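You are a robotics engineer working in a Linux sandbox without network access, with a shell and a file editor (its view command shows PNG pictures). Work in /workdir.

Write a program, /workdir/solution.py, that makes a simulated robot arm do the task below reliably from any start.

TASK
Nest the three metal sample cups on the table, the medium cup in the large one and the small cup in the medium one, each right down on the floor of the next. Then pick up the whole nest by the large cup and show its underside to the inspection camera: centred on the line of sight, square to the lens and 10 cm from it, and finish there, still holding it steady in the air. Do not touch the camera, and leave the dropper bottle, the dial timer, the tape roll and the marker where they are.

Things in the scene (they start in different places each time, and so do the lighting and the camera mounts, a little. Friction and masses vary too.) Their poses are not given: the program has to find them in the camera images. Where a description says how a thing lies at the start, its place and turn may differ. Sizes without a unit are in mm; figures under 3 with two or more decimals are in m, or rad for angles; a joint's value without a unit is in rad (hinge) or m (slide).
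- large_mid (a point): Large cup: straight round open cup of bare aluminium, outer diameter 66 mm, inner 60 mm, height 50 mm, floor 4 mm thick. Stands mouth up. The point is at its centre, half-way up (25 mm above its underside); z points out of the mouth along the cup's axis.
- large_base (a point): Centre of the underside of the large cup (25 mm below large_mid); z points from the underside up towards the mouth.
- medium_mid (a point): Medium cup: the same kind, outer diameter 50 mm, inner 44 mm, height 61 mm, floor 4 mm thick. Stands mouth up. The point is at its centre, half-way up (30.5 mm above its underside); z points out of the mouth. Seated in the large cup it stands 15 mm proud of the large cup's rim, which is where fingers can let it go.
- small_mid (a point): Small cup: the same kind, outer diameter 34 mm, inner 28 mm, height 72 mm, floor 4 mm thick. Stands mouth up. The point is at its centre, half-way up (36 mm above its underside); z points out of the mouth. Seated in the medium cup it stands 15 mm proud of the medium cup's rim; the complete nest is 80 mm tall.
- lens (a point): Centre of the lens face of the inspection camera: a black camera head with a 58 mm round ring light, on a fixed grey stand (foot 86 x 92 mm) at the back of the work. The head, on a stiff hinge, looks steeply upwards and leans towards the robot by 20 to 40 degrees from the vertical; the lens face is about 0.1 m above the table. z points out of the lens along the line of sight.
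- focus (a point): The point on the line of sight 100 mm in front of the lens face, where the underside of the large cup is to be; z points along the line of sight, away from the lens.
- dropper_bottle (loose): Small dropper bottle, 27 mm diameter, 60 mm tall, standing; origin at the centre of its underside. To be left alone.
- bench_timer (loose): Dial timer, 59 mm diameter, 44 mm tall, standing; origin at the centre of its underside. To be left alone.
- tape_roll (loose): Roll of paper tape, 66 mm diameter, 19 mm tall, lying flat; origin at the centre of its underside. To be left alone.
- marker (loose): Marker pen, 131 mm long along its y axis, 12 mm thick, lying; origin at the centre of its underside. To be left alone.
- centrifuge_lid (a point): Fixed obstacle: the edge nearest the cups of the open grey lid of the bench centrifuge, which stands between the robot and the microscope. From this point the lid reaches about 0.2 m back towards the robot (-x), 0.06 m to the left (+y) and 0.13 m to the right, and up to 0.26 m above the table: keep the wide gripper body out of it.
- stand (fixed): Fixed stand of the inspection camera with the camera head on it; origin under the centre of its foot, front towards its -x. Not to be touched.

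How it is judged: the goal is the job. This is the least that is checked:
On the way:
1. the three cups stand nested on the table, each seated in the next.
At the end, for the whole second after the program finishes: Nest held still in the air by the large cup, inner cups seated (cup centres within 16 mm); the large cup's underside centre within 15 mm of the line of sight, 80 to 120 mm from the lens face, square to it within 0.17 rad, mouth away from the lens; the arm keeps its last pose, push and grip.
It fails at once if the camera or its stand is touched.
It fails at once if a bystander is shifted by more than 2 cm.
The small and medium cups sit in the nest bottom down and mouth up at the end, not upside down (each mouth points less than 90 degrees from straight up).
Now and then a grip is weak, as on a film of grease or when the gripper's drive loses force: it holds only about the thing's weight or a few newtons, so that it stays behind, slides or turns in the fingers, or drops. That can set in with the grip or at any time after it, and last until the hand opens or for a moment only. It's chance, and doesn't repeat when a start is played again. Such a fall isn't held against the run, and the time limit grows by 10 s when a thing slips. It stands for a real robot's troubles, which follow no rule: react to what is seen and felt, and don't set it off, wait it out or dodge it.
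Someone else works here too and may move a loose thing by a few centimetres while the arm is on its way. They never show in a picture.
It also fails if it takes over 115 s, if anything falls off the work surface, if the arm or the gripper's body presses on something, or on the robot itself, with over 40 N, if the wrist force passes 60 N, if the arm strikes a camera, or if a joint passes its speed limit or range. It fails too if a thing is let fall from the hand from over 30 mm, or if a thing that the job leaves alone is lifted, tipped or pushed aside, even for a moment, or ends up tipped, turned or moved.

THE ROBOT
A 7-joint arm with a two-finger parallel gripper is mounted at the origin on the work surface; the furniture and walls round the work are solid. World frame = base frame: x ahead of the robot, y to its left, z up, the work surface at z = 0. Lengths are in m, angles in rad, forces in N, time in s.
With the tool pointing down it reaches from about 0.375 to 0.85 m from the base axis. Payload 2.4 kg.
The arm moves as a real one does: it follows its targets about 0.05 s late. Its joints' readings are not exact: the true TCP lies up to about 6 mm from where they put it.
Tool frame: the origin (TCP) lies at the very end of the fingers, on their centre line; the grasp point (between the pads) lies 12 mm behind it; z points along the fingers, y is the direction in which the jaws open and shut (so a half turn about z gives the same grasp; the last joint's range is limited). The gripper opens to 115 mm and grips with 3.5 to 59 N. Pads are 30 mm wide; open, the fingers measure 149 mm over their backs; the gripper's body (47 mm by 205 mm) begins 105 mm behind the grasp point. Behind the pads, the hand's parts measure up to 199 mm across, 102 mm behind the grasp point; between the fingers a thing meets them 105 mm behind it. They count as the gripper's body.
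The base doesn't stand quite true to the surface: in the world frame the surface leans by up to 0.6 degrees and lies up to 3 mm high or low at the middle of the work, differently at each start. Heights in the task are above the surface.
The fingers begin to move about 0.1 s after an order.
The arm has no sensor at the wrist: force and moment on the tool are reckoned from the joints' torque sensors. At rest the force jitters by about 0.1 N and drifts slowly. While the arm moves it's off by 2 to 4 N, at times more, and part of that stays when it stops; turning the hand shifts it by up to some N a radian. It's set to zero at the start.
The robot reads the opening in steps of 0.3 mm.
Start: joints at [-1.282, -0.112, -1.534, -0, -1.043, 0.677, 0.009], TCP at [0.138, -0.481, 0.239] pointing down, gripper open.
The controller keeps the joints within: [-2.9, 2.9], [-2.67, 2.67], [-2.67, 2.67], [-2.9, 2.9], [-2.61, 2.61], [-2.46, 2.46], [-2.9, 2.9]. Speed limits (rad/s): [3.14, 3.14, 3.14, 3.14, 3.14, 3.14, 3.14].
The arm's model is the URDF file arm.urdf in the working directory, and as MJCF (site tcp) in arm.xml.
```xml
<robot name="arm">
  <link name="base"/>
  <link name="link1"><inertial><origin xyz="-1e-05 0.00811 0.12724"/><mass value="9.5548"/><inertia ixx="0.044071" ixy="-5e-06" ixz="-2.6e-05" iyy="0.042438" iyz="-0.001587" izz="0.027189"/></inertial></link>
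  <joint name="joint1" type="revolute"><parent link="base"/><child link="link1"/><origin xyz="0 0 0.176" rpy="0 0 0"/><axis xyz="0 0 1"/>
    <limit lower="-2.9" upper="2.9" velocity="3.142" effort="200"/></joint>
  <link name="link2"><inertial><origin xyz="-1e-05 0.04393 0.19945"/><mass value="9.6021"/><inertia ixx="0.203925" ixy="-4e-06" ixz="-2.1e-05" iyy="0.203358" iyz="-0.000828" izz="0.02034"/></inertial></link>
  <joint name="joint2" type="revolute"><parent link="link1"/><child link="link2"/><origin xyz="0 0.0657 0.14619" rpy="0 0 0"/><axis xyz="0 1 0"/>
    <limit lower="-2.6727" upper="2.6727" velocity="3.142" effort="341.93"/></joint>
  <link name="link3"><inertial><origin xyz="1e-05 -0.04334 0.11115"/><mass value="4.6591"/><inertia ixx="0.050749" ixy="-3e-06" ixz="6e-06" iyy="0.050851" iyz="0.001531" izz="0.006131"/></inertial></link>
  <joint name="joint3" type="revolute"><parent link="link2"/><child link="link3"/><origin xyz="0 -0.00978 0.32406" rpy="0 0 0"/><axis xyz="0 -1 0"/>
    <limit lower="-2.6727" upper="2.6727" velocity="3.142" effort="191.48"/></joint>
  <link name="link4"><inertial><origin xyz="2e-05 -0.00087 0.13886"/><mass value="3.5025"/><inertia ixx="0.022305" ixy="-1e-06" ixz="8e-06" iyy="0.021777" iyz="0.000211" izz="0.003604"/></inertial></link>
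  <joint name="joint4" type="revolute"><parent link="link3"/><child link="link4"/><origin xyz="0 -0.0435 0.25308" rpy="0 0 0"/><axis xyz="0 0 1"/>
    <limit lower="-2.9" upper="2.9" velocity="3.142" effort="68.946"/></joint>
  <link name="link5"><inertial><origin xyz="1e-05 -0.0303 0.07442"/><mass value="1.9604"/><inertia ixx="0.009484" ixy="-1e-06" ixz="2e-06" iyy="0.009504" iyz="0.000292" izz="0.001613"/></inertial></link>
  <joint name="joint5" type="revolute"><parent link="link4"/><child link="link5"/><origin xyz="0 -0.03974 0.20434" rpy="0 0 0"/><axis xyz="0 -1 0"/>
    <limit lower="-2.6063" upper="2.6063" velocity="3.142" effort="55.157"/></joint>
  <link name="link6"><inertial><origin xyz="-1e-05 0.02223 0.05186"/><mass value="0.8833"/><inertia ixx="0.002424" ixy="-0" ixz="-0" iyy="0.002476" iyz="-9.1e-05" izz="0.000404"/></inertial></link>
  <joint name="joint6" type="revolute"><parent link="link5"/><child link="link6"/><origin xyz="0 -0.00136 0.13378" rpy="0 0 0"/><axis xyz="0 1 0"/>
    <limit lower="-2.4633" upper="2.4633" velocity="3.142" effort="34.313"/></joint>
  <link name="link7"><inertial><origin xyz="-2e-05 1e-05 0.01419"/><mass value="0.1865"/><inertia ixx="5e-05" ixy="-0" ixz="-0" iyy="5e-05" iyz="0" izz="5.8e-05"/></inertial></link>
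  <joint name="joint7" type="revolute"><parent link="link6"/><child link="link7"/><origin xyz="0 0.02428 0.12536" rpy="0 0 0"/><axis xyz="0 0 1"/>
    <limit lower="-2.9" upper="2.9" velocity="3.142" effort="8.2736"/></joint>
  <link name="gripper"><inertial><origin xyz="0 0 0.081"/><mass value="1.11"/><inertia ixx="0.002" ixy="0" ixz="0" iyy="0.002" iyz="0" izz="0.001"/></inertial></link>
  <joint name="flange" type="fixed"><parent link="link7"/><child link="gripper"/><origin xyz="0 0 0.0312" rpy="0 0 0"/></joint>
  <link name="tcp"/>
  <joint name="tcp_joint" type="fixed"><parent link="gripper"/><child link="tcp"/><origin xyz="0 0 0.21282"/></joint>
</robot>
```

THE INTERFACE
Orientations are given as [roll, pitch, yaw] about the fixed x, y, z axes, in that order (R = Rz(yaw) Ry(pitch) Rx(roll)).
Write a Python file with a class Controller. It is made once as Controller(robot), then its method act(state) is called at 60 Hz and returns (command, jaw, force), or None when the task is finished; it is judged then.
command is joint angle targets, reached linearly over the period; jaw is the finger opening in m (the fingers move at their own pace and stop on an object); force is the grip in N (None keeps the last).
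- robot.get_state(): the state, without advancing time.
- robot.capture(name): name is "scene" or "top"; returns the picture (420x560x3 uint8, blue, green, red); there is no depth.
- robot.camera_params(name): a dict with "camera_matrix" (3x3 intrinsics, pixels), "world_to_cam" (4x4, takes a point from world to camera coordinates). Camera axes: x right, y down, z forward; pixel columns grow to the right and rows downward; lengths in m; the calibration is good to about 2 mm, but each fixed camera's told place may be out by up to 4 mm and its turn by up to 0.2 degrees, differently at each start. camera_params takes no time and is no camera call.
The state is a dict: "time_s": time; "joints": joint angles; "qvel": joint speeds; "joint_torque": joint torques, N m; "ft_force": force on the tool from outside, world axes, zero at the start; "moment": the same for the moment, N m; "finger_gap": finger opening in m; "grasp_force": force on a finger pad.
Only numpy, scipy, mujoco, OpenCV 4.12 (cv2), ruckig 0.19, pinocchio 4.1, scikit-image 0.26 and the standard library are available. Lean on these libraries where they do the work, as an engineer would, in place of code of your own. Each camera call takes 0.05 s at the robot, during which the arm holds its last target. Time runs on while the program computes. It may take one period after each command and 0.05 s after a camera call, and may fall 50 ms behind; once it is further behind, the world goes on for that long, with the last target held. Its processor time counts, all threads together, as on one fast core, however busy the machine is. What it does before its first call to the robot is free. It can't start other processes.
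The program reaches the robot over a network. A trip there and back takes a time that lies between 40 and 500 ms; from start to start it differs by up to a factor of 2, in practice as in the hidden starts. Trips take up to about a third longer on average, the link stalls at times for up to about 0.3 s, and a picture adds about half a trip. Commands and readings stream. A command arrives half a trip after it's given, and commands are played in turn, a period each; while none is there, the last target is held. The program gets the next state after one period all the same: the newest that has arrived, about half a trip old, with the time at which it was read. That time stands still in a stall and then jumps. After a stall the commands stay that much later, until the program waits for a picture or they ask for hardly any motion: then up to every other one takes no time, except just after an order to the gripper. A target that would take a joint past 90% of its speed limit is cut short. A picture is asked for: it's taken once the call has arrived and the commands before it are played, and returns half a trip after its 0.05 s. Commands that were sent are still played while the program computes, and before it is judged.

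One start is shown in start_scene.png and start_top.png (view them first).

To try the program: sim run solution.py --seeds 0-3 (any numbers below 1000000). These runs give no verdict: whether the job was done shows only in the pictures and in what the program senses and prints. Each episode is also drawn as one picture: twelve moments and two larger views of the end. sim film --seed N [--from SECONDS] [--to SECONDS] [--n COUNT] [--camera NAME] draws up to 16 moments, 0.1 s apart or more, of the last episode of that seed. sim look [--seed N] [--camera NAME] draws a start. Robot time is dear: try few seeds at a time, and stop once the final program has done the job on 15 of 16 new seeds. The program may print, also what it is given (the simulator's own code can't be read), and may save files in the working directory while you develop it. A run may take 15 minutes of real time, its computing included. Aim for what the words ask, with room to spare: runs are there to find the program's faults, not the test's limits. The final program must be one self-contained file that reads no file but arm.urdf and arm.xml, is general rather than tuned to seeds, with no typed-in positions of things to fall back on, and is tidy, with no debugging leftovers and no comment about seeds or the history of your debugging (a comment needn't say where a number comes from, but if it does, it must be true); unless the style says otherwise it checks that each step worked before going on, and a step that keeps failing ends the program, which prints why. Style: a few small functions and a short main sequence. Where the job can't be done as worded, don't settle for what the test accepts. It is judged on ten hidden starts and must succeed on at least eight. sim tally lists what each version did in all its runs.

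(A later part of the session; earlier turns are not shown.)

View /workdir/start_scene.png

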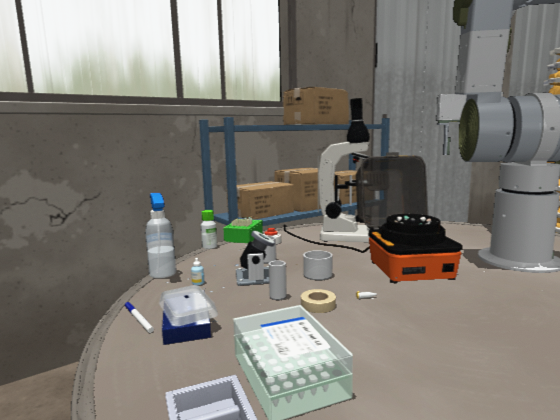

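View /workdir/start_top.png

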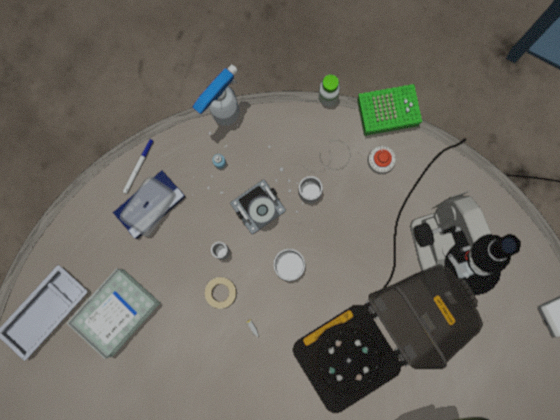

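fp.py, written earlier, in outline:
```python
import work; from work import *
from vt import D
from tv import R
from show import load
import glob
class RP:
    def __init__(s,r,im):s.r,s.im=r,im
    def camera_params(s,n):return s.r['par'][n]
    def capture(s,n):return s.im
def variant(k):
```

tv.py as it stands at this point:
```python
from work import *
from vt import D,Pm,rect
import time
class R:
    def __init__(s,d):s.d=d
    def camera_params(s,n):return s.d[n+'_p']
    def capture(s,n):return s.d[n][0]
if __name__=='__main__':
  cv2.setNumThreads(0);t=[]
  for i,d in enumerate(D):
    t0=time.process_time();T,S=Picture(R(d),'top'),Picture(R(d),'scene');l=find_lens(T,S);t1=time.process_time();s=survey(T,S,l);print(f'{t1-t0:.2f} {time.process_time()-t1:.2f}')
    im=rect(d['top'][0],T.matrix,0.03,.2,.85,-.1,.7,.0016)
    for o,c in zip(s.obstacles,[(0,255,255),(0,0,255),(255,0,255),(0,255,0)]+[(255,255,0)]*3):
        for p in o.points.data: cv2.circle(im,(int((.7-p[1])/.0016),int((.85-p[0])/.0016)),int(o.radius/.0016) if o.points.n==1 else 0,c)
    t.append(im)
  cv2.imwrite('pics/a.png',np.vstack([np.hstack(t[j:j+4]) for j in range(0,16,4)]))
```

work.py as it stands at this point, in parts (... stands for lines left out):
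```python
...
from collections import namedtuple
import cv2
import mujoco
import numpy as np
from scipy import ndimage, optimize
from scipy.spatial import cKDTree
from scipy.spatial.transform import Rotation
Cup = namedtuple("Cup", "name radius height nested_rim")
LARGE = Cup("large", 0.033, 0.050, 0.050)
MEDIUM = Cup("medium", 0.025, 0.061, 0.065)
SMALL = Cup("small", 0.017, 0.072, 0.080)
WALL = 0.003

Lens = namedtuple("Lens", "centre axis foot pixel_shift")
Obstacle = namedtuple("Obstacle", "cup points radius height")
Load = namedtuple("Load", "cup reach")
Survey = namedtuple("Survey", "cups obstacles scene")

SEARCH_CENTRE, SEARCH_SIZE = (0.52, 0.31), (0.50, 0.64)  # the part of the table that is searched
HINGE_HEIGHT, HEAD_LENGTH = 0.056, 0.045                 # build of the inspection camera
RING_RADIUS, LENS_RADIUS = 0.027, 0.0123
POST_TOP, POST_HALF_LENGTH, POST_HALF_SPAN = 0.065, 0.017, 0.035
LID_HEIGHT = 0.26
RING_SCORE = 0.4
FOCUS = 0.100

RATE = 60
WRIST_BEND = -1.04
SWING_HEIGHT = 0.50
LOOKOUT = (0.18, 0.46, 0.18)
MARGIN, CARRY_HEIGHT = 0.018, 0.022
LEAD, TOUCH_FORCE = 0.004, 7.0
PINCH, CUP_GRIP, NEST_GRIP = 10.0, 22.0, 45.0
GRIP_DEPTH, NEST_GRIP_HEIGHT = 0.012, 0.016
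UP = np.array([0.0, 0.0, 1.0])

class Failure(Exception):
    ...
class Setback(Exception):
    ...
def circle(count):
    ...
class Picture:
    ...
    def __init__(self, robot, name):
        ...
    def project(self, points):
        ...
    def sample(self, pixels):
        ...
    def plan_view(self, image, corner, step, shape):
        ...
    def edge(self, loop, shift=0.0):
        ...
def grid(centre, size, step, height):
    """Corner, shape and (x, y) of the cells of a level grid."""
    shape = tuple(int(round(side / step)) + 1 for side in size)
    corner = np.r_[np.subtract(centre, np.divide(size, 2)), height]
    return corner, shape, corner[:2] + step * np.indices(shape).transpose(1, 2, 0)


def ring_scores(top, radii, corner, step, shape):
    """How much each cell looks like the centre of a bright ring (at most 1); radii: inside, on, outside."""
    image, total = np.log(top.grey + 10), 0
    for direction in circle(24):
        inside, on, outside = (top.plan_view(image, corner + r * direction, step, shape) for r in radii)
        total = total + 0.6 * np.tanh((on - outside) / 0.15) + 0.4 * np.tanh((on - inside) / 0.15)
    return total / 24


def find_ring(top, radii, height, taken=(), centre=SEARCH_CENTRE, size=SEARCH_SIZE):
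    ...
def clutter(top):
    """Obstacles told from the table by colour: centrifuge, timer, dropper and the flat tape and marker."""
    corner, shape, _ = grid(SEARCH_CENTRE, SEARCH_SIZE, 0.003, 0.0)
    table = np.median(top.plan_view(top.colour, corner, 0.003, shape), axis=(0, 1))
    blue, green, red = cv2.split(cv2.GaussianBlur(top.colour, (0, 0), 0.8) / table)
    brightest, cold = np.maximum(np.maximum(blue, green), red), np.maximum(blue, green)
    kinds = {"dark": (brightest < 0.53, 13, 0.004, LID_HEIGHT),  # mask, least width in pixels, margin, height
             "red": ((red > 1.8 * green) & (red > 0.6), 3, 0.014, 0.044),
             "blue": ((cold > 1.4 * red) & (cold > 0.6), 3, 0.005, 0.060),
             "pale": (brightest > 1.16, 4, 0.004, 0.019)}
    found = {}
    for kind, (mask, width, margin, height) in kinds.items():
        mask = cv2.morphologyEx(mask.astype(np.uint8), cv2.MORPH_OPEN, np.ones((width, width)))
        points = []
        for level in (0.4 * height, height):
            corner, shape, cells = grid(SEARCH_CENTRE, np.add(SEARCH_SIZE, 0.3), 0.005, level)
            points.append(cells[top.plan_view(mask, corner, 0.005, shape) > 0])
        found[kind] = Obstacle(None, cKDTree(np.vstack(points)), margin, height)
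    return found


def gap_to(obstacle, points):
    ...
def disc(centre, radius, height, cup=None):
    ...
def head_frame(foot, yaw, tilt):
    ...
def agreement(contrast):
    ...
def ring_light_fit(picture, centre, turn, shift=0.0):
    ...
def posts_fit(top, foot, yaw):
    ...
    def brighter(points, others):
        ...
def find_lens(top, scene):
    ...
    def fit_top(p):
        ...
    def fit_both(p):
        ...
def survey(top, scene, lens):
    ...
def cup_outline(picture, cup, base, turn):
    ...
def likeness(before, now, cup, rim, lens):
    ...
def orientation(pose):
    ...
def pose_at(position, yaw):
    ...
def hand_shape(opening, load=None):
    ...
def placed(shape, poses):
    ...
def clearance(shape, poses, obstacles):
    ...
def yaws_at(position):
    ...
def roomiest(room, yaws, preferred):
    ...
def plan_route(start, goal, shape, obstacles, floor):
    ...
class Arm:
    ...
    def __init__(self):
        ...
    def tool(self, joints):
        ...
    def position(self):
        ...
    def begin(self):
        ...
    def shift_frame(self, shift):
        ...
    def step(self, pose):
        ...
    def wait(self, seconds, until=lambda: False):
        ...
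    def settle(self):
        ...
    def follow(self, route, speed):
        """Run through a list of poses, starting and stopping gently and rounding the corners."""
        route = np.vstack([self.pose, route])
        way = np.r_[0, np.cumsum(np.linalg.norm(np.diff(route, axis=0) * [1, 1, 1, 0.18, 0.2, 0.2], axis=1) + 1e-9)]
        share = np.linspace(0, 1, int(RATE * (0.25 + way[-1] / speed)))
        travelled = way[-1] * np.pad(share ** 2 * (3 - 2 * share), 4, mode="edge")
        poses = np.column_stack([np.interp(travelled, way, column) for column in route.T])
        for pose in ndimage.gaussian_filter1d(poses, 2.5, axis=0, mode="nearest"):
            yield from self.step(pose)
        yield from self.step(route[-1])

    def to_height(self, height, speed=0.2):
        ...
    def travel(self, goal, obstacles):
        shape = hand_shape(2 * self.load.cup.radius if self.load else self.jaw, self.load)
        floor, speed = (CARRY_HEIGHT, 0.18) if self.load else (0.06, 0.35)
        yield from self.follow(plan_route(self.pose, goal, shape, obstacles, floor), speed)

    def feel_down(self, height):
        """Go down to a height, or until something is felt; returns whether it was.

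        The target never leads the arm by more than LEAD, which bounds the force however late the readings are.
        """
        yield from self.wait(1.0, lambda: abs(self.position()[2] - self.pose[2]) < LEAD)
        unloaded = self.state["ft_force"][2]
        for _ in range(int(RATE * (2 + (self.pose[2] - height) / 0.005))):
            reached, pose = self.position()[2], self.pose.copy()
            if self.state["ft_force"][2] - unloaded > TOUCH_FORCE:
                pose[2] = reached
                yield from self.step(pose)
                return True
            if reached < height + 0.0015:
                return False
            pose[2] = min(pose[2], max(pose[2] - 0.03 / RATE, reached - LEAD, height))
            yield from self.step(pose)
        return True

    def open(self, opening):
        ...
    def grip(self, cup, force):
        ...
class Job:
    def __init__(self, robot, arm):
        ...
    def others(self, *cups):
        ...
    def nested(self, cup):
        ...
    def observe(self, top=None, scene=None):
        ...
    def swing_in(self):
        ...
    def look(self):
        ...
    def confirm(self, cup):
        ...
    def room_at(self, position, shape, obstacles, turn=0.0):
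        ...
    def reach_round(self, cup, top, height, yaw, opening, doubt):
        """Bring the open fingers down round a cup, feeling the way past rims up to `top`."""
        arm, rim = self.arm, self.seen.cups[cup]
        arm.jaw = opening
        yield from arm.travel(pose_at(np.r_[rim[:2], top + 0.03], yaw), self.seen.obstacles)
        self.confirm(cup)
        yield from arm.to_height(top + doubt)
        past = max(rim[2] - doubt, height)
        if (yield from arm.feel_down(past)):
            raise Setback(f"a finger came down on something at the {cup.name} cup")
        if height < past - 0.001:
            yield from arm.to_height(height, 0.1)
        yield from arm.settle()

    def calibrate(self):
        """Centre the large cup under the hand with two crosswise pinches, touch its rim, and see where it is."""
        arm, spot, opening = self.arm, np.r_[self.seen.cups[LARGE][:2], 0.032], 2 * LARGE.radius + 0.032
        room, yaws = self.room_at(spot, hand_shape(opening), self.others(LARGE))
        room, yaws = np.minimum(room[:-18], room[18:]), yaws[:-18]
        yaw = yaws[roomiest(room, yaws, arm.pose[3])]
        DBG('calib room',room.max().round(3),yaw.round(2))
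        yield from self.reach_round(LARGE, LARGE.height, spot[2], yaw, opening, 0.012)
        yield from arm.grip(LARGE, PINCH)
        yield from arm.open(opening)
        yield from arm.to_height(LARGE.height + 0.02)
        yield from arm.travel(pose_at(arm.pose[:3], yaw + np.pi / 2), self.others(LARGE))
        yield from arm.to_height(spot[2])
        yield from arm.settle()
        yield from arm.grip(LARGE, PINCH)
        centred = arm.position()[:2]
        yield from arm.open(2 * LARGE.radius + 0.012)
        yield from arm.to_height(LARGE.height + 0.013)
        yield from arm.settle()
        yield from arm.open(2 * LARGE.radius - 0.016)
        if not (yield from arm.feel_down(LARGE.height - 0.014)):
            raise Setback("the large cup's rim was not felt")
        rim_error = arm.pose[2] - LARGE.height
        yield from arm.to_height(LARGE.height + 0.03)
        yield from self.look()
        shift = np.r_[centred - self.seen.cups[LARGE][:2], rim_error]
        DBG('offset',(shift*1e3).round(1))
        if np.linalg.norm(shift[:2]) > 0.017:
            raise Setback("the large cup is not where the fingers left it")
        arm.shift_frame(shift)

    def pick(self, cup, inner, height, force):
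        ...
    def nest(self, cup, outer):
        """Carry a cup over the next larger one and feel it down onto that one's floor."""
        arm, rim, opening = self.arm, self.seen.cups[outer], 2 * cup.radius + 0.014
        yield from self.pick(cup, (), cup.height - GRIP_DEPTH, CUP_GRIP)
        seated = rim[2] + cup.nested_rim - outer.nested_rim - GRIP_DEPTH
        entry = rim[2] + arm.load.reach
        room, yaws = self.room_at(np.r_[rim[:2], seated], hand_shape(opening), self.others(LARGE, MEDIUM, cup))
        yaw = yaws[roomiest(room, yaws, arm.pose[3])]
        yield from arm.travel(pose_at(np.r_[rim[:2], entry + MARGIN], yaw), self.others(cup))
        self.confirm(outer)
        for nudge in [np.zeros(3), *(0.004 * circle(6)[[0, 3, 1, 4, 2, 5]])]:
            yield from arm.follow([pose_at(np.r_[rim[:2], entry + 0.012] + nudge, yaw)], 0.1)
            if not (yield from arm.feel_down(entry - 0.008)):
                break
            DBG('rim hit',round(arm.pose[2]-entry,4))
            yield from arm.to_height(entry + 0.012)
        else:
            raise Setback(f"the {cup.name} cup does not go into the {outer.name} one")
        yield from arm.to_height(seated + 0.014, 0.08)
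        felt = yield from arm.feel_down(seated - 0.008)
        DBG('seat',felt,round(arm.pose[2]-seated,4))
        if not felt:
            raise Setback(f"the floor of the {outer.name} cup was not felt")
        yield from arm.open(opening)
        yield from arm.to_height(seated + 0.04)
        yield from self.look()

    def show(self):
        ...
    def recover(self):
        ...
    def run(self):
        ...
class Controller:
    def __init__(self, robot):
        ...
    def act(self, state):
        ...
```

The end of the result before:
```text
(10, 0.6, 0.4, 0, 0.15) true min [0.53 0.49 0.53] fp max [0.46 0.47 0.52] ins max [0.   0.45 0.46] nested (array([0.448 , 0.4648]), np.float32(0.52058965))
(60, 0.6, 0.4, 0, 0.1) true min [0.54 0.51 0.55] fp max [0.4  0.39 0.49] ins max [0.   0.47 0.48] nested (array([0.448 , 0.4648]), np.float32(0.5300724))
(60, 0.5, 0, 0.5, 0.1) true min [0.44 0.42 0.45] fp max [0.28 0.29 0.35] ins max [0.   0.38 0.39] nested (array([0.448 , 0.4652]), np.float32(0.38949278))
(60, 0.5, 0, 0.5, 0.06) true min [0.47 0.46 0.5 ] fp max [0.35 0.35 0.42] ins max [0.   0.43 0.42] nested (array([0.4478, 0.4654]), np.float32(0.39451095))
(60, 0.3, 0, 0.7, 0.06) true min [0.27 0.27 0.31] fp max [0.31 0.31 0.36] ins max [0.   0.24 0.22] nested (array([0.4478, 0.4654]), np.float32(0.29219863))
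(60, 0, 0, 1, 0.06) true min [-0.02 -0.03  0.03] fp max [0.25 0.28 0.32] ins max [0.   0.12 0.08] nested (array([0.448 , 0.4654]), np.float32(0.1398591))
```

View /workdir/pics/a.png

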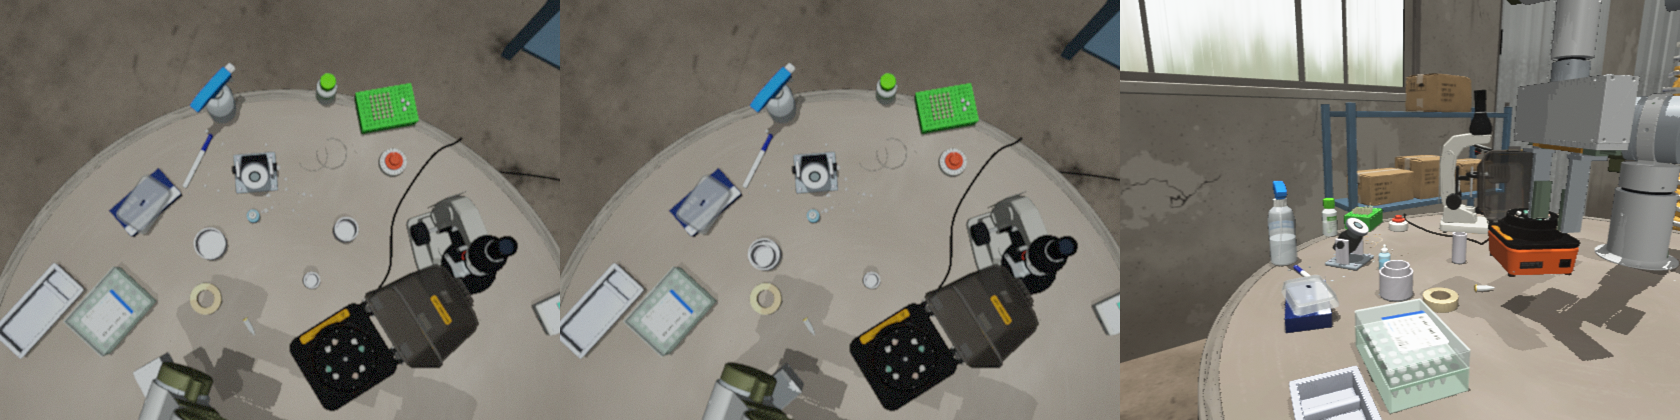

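```bash
cd /workdir; cat > fp2.py <<'E'
from fp import *
work.ring_scores=variant((60,.6,.4,0,.1))
for d in D:
    T,C=Picture(R(d),'top'),Picture(R(d),'scene');l=find_lens(T,C);s=survey(T,C,l);f=clutter(T)
    corner, shape, _ = grid(SEARCH_CENTRE, SEARCH_SIZE, 0.003, 0.0)
    table = np.median(T.plan_view(T.colour, corner, 0.003, shape), axis=(0, 1))
    def feat(p,r,h):
        u=T.project(np.r_[p,h]+r*circle(24)).round().astype(int);c=T.colour[u[:,1],u[:,0]]/table
        return f'{np.median(c[:,0]):.2f}/{np.median(c[:,0]/c[:,2]):.2f}'
    o=''
    for cup in(LARGE,MEDIUM,SMALL):
        radii = cup.radius + np.array([-0.0055, -WALL / 2, 0.0025])
        tk=[disc(l.foot,.04,0),f['red'],f['blue'],f['dark']]+[x for x in s.obstacles if x.cup]
        p,sc=find_ring(T,radii,cup.height,tk)
        o+=f'{feat(s.cups[cup][:2],radii[1],cup.height)} fp {p.round(2)} {sc:.2f} {feat(p,radii[1],cup.height)} | '
    print(o)
E
python3 fp2.py
```

```text
1.39/1.12 fp [0.54 0.01] 0.20 1.01/1.01 | 1.41/1.12 fp [0.38 0.41] 0.26 1.14/0.88 | 1.40/1.12 fp [0.77 0.07] 0.44 0.79/0.94 | 
1.28/1.15 fp [0.57 0.33] 0.22 1.00/1.02 | 1.30/1.15 fp [ 0.44 -0.01] 0.29 1.31/1.08 | 1.26/1.15 fp [0.5  0.01] 0.32 1.17/1.08 | 
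1.35/1.15 fp [0.6  0.49] 0.22 1.02/1.00 | 1.29/1.16 fp [0.34 0.45] 0.25 1.18/0.89 | 1.34/1.15 fp [0.77 0.07] 0.46 0.79/0.95 | 
1.26/1.14 fp [0.65 0.31] 0.22 0.98/1.01 | 1.27/1.13 fp [0.77 0.41] 0.28 1.12/1.17 | 1.27/1.13 fp [0.76 0.42] 0.30 1.17/1.16 | 
1.21/1.11 fp [0.53 0.01] 0.21 1.02/1.01 | 1.22/1.13 fp [0.36 0.45] 0.27 1.13/0.93 | 1.21/1.13 fp [0.76 0.42] 0.28 0.99/1.17 | 
1.21/1.16 fp [0.61 0.31] 0.20 0.99/1.01 | 1.21/1.17 fp [0.77 0.41] 0.30 0.92/1.20 | 1.20/1.17 fp [0.6 0.3] 0.31 0.99/1.06 | 
1.18/1.08 fp [0.55 0.59] 0.20 1.07/1.18 | 1.18/1.09 fp [0.77 0.42] 0.31 0.93/1.16 | 1.15/1.09 fp [0.61 0.11] 0.26 1.04/1.01 | 
1.27/1.13 fp [0.55 0.6 ] 0.22 1.10/1.17 | 1.28/1.11 fp [0.77 0.41] 0.27 0.95/1.17 | 1.28/1.12 fp [0.65 0.29] 0.30 1.00/1.12 | 
1.26/1.21 fp [0.59 0.34] 0.23 1.01/1.03 | 1.24/1.20 fp [0.37 0.42] 0.27 1.12/0.95 | 1.28/1.22 fp [0.76 0.42] 0.29 1.03/1.23 | 
1.24/1.11 fp [0.56 0.59] 0.21 1.10/1.19 | 1.25/1.11 fp [0.44 0.02] 0.27 1.03/1.06 | 1.22/1.11 fp [0.77 0.43] 0.29 1.00/1.16 | 
1.34/1.16 fp [0.65 0.26] 0.24 0.98/1.01 | 1.35/1.15 fp [ 0.44 -0.01] 0.26 1.27/1.08 | 1.35/1.16 fp [0.76 0.07] 0.46 0.73/0.95 | 
1.34/1.13 fp [0.36 0.46] 0.21 1.12/0.89 | 1.36/1.13 fp [0.76 0.41] 0.30 1.18/1.17 | 1.36/1.13 fp [0.76 0.07] 0.49 0.81/0.94 | 
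1.25/1.09 fp [0.68 0.61] 0.20 0.91/1.02 | 1.26/1.09 fp [0.77 0.42] 0.31 0.95/1.15 | 1.24/1.10 fp [0.76 0.43] 0.29 1.00/1.14 | 
1.35/1.13 fp [0.66 0.28] 0.19 1.00/1.01 | 1.36/1.14 fp [0.77 0.42] 0.28 1.13/1.15 | 1.33/1.14 fp [0.76 0.42] 0.28 1.16/1.15 | 
1.32/1.18 fp [0.56 0.35] 0.19 1.01/1.01 | 1.32/1.19 fp [0.77 0.42] 0.29 1.25/1.16 | 1.32/1.19 fp [0.76 0.08] 0.40 0.78/0.94 | 
1.16/1.11 fp [0.55 0.6 ] 0.20 1.04/1.18 | 1.17/1.11 fp [0.77 0.42] 0.32 0.91/1.15 | 1.17/1.10 fp [0.6  0.18] 0.30 1.04/1.01 |
```

```bash
cd /workdir; python3 - <<'E'
s=open('work.py').read()
def rep(a,b):
    global s
    assert s.count(a)==1,a
    s=s.replace(a,b)
rep('(0.52, 0.31), (0.50, 0.64)','(0.51, 0.31), (0.42, 0.60)')
rep('''    image, total = np.log(top.grey + 10), 0
''','''    image, total = np.log(top.grey / table_colour(top)[0] + 0.5), 0
''')
rep('''        total = total + 0.6 * np.tanh((on - outside) / 0.15) + 0.4 * np.tanh((on - inside) / 0.15)
''','''        total = total + (on > 0.05) * (0.6 * np.tanh((on - outside) / 0.1) + 0.4 * np.tanh((on - inside) / 0.1))
''')
rep('def ring_scores','''def table_colour(top):
    corner, shape, _ = grid(SEARCH_CENTRE, SEARCH_SIZE, 0.01, 0.0)
    return np.median(top.plan_view(top.colour, corner, 0.01, shape), axis=(0, 1))


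def ring_scores''')
rep('''    corner, shape, _ = grid(SEARCH_CENTRE, SEARCH_SIZE, 0.003, 0.0)
    table = np.median(top.plan_view(top.colour, corner, 0.003, shape), axis=(0, 1))
''','')
rep('0.8) / table)','0.8) / table_colour(top))')
rep('''        points = []
        for level''','''        if kind == "dark":
            _, labels, stats, _ = cv2.connectedComponentsWithStats(cv2.dilate(mask, np.ones((13, 13))))
            mask *= labels == 1 + np.argmax(stats[1:, cv2.CC_STAT_AREA])
        points = []
        for level''')
rep('LOOKOUT = (0.18, 0.46, 0.18)','LOOKOUT = (0.21, 0.46, 0.15)\nHOVER = 0.11')
rep('else (0.06, 0.35)','else (HOVER, 0.35)')
rep('np.r_[rim[:2], top + 0.03]','np.r_[rim[:2], max(top + 0.04, HOVER)]')
rep('''        yield from arm.to_height(LARGE.height + 0.02)
''','''        yield from arm.to_height(HOVER)
''')
rep('''        yield from arm.to_height(LARGE.height + 0.03)
''','''        yield from arm.to_height(HOVER)
''')
rep('to_height(seated + 0.04)','to_height(HOVER)')
rep('''        yield from self.wait(1.0, lambda: abs(self.position()[2] - self.pose[2]) < LEAD)
        unloaded = self.state["ft_force"][2]
        for _ in range(int(RATE * (2 + (self.pose[2] - height) / 0.005))):
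            reached, pose = self.position()[2], self.pose.copy()
            if self.state["ft_force"][2] - unloaded > TOUCH_FORCE:
''','''        yield from self.wait(0.8, lambda: abs(self.position()[2] - self.pose[2]) < LEAD)
        unloaded, lowest, since = self.state["ft_force"][2], np.inf, 0.0
        while True:
            reached, pose = self.position()[2], self.pose.copy()
            if reached < lowest - 0.0005:
                lowest, since = reached, self.state["time_s"]
            if self.state["ft_force"][2] - unloaded > TOUCH_FORCE or self.state["time_s"] - since > 1.2:
''')
rep('''            yield from self.step(pose)
        return True

    def open''','''            yield from self.step(pose)

    def open''')
open('work.py','w').write(s)
E
python3 tv.py | tr '\n' ' ' | sed 's/lens/\nlens/g' | cut -c55-; echo; cat work.py harness.txt > dev.py; sim run dev.py --seeds 4-7
```

```text

large [0.6284 0.1186] 0.76 medium [0.5034 0.2944] 0.77 small [0.456  0.3794] 0.81 0.53 0.23 
large [0.51   0.1998] 0.65 medium [0.5506 0.3962] 0.76 small [0.3558 0.2334] 0.75 0.57 0.24 
rge [0.5724 0.3848] 0.79 medium [0.5728 0.1302] 0.88 small [0.4592 0.3584] 0.95 0.55 0.22 
large [0.5254 0.2582] 0.53 medium [0.4334 0.507 ] 0.67 small [0.5528 0.1434] 0.68 0.42 0.26 
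large [0.4728 0.4424] 0.62 medium [0.4938 0.1592] 0.66 small [0.3896 0.236 ] 0.54 0.79 0.22 
large [0.4766 0.5256] 0.59 medium [0.4432 0.1322] 0.67 small [0.4818 0.3272] 0.76 0.36 0.21 
large [0.527  0.3452] 0.56 medium [0.6104 0.2642] 0.65 small [0.378  0.3838] 0.62 0.51 0.22 
rge [0.466  0.3142] 0.54 medium [0.566  0.2178] 0.68 small [0.481  0.4804] 0.73 0.49 0.21 
large [0.5314 0.3662] 0.7 medium [0.3616 0.279 ] 0.5 small [0.5238 0.2256] 0.75 0.44 0.21 
rge [0.632 0.149] 0.63 medium [0.4612 0.3518] 0.67 small [0.5464 0.4564] 0.88 0.49 0.21 
large [0.4224 0.387 ] 0.68 medium [0.5434 0.3462] 0.77 small [0.5568 0.127 ] 0.84 0.52 0.21 
large [0.5502 0.2576] 0.8 medium [0.448  0.4118] 0.91 small [0.5714 0.3694] 0.94 0.56 0.22 
large [0.4686 0.3756] 0.6 medium [0.569  0.2888] 0.69 small [0.4808 0.5196] 0.72 0.46 0.22 
large [0.5944 0.1964] 0.7 medium [0.391  0.3376] 0.67 small [0.5234 0.4572] 0.77 0.46 0.22 
large [0.387  0.4422] 0.78 medium [0.433  0.2712] 0.78 small [0.471 0.494] 0.92 0.49 0.22 
rge [0.4484 0.3686] 0.6 medium [0.5186 0.127 ] 0.63 small [0.5348 0.3652] 0.71 0.38 0.22 

seed 4: ran (61.62 s, 0.84 s of it while the program computed)
  peaks (forces smoothed over 0.04 s; joint_speed as a share of its limit): {'wrist_N': 18.05, 'joint_speed': 0.72}
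  printed:
    [0.0] lens [0.6267 0.3484] [ 3.3 30.9] [-1.6 -1.6] 6.77 348
    [0.0] large [0.4728 0.4424] 0.62
    [0.0] medium [0.4938 0.1592] 0.66
    [0.0] small [0.3896 0.236 ] 0.54
    [4.6] calib room 0.022 0.49
    [5.8] likeness large 0.49
    [19.1] large [0.473  0.4482] 0.63
    [19.1] medium [0.4938 0.1592] 0.66
    [19.1] small [0.3896 0.236 ] 0.54
    [19.1] offset [-0.1 -5.7  0.1]
    [19.1] pick room 0.04
    [21.7] likeness medium 0.61
    [27.9] likeness large 0.44
    [32.1] seat True -0.0012
    [34.4] large [0.4734 0.4476] 0.7
    [34.4] medium [0.357  0.4536] 0.26
    [34.4]   inside [0.476  0.4522] 0.53
    [34.4] small [0.3896 0.236 ] 0.54
    [34.4] pick room 0.04
    [36.5] likeness small 0.64
    [42.3] likeness medium 0.89
    [46.6] seat True -0.0015
    [48.9] large [0.4736 0.4478] 0.68
    [48.9] medium [0.3572 0.452 ] 0.25
    [48.9]   inside [0.4748 0.452 ] 0.61
    [48.9] small [0.4616 0.0118] 0.29
    [48.9]   inside [0.4774 0.4554] 0.46
    [48.9] pick room 0.04
    [51.0] likeness large 0.43
    [57.4] show room 0.04
    LOG dbde52
seed 5: ran (60.03 s, 1.1 s of it while the program computed)
  peaks (forces smoothed over 0.04 s; joint_speed as a share of its limit): {'wrist_N': 13.76, 'joint_speed': 0.72}
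  printed:
    [0.0] lens [0.6173 0.2481] [10.2 22.2] [-2.1  0. ] 6.89 351
    [0.0] large [0.4766 0.5256] 0.59
    [0.0] medium [0.4432 0.1322] 0.67
    [0.0] small [0.4818 0.3272] 0.76
    [4.7] calib room 0.02 0.05
    [6.1] likeness large 0.73
    [18.6] large [0.4792 0.5302] 0.58
    [18.6] medium [0.4432 0.1322] 0.66
    [18.6] small [0.4818 0.3272] 0.76
    [18.6] offset [-2.5 -4.  -1.8]
    [18.6] pick room 0.005
    [21.3] likeness medium 0.85
    [28.5] likeness large 0.73
    [32.0] seat True 0.0027
    [34.3] large [0.4794 0.5304] 0.74
    [34.3] medium [0.3776 0.4452] 0.26
    [34.3]   inside [0.4824 0.5342] 0.48
    [34.3] small [0.4818 0.327 ] 0.76
    [34.3] pick room 0.04
    [36.2] likeness small 0.85
    [41.7] likeness medium 0.71
    [45.4] seat True 0.0007
    [47.7] large [0.4796 0.5306] 0.69
    [47.7] medium [0.3766 0.445 ] 0.25
    [47.7]   inside [0.481  0.5326] 0.63
    [47.7] small [0.6028 0.295 ] 0.31
    [47.7]   inside [0.4854 0.5374] 0.68
    [47.7] pick room 0.04
    [49.6] likeness large 0.73
    [55.2] show room 0.04
    LOG dbdea4
seed 6: ran (57.98 s, 1.08 s of it while the program computed)
  peaks (forces smoothed over 0.04 s; joint_speed as a share of its limit): {'wrist_N': 14.26, 'joint_speed': 0.72}
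  printed:
    [0.0] lens [0.5779 0.1499] [13.5 38. ] [-0.8 -1.1] 5.89 295
    [0.0] large [0.527  0.3452] 0.56
    [0.0] medium [0.6104 0.2642] 0.65
    [0.0] small [0.378  0.3838] 0.62
    [4.7] calib room 0.017 0.58
    [5.7] likeness large 0.71
    [17.9] large [0.5336 0.3476] 0.56
    [17.9] medium [0.6104 0.2642] 0.64
    [17.9] small [0.378  0.3838] 0.61
    [17.9] offset [-6.3 -2.2 -0.4]
    [17.9] pick room 0.035
    [20.6] likeness medium 0.83
    [26.6] likeness large 0.65
    [29.9] seat True 0.0011
    [32.4] large [0.5324 0.3472] 0.68
    [32.4] medium [0.3674 0.4554] 0.27
    [32.4]   inside [0.5374 0.349 ] 0.54
    [32.4] small [0.3782 0.3838] 0.6
    [32.4] pick room 0.04
    [34.0] likeness small 0.59
    [39.0] likeness medium 0.83
    [42.7] seat True -0.0019
    [45.1] large [0.5332 0.3474] 0.58
    [45.1] medium [0.3668 0.4558] 0.27
    [45.1]   inside [0.536  0.3498] 0.66
    [45.1] small [0.6126 0.1122] 0.26
    [45.1]   inside [0.5414 0.35  ] 0.62
    [45.1] pick room 0.04
    [47.3] likeness large 0.61
    [52.7] show room 0.008
    LOG dbdb76
seed 7: ran (36.24 s, 1.08 s of it while the program computed)
  peaks (forces smoothed over 0.04 s; joint_speed as a share of its limit): {'wrist_N': 12.49, 'joint_speed': 0.72}
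  printed:
    [0.0] lens [0.6601 0.2444] [ 8.7 27.1] [1.8 0.5] 7.03 283
    [0.0] large [0.466  0.3142] 0.54
    [0.0] medium [0.566  0.2178] 0.68
    [0.0] small [0.481  0.4804] 0.73
    [4.8] calib room 0.019 0.51
    [5.7] likeness large 0.16
    [19.4] large [0.4724 0.3182] 0.55
    [19.4] medium [0.5662 0.2178] 0.68
    [19.4] small [0.481  0.4804] 0.73
    [19.4] offset [-6.4 -3.9 -1.7]
    [19.4] pick room 0.025
    [22.2] likeness medium 0.56
    [28.3] likeness large 0.12
    [31.8] seat True -0.0003
    [34.1] large [0.4728 0.3182] 0.75
    [34.1] medium [0.417  0.3996] 0.28
    [34.1]   inside [0.4732 0.318 ] 0.35
    [34.1] small [0.481  0.4804] 0.73
    Stopped: the medium cup is not to be seen standing upright.
    LOG db5a46
seed 4 drawn, picture: /workdir/pics/film_23_4.png
seed 5 drawn, picture: /workdir/pics/film_23_5.png
seed 6 drawn, picture: /workdir/pics/film_23_6.png
seed 7 drawn, picture: /workdir/pics/film_23_7.png
4 run
```

View /workdir/pics/film_23_6.png

```bash
cd /workdir; cat > nz.py <<'E'
from fp import *
import sys
rows=[]
for n in sys.argv[1:]:
    r=load(n);l=Lens(*r['lens']);t=[]
    tops=[p for p in r['pics'] if p[0]=='top']
    for p in tops[1:4]:
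        T=Picture(RP(r,p[1]),'top');s=survey(T,None,l);c=s.cups[LARGE]
        u=T.project(c).astype(int)-24;im=cv2.resize(p[1][u[1]:u[1]+48,u[0]:u[0]+48],None,fx=8,fy=8,interpolation=cv2.INTER_CUBIC)
        for cup,x in s.cups.items():
            for q in T.project(x+(cup.radius-.0015)*circle(16)): cv2.circle(im,tuple(((q-u+.5)*8).astype(int).tolist()),1,(0,0,255),-1)
        t.append(im)
    while len(t)<3:t.append(0*t[0])
    p=r['pics'][-1];t.append(cv2.resize(p[1][140:268,190:318],None,fx=3,fy=3,interpolation=cv2.INTER_CUBIC))
    rows.append(np.hstack(t))
cv2.imwrite('pics/a.png',np.vstack(rows))
E
python3 nz.py dbde52 dbdea4 dbdb76 db5a46
```

View /workdir/pics/a.png

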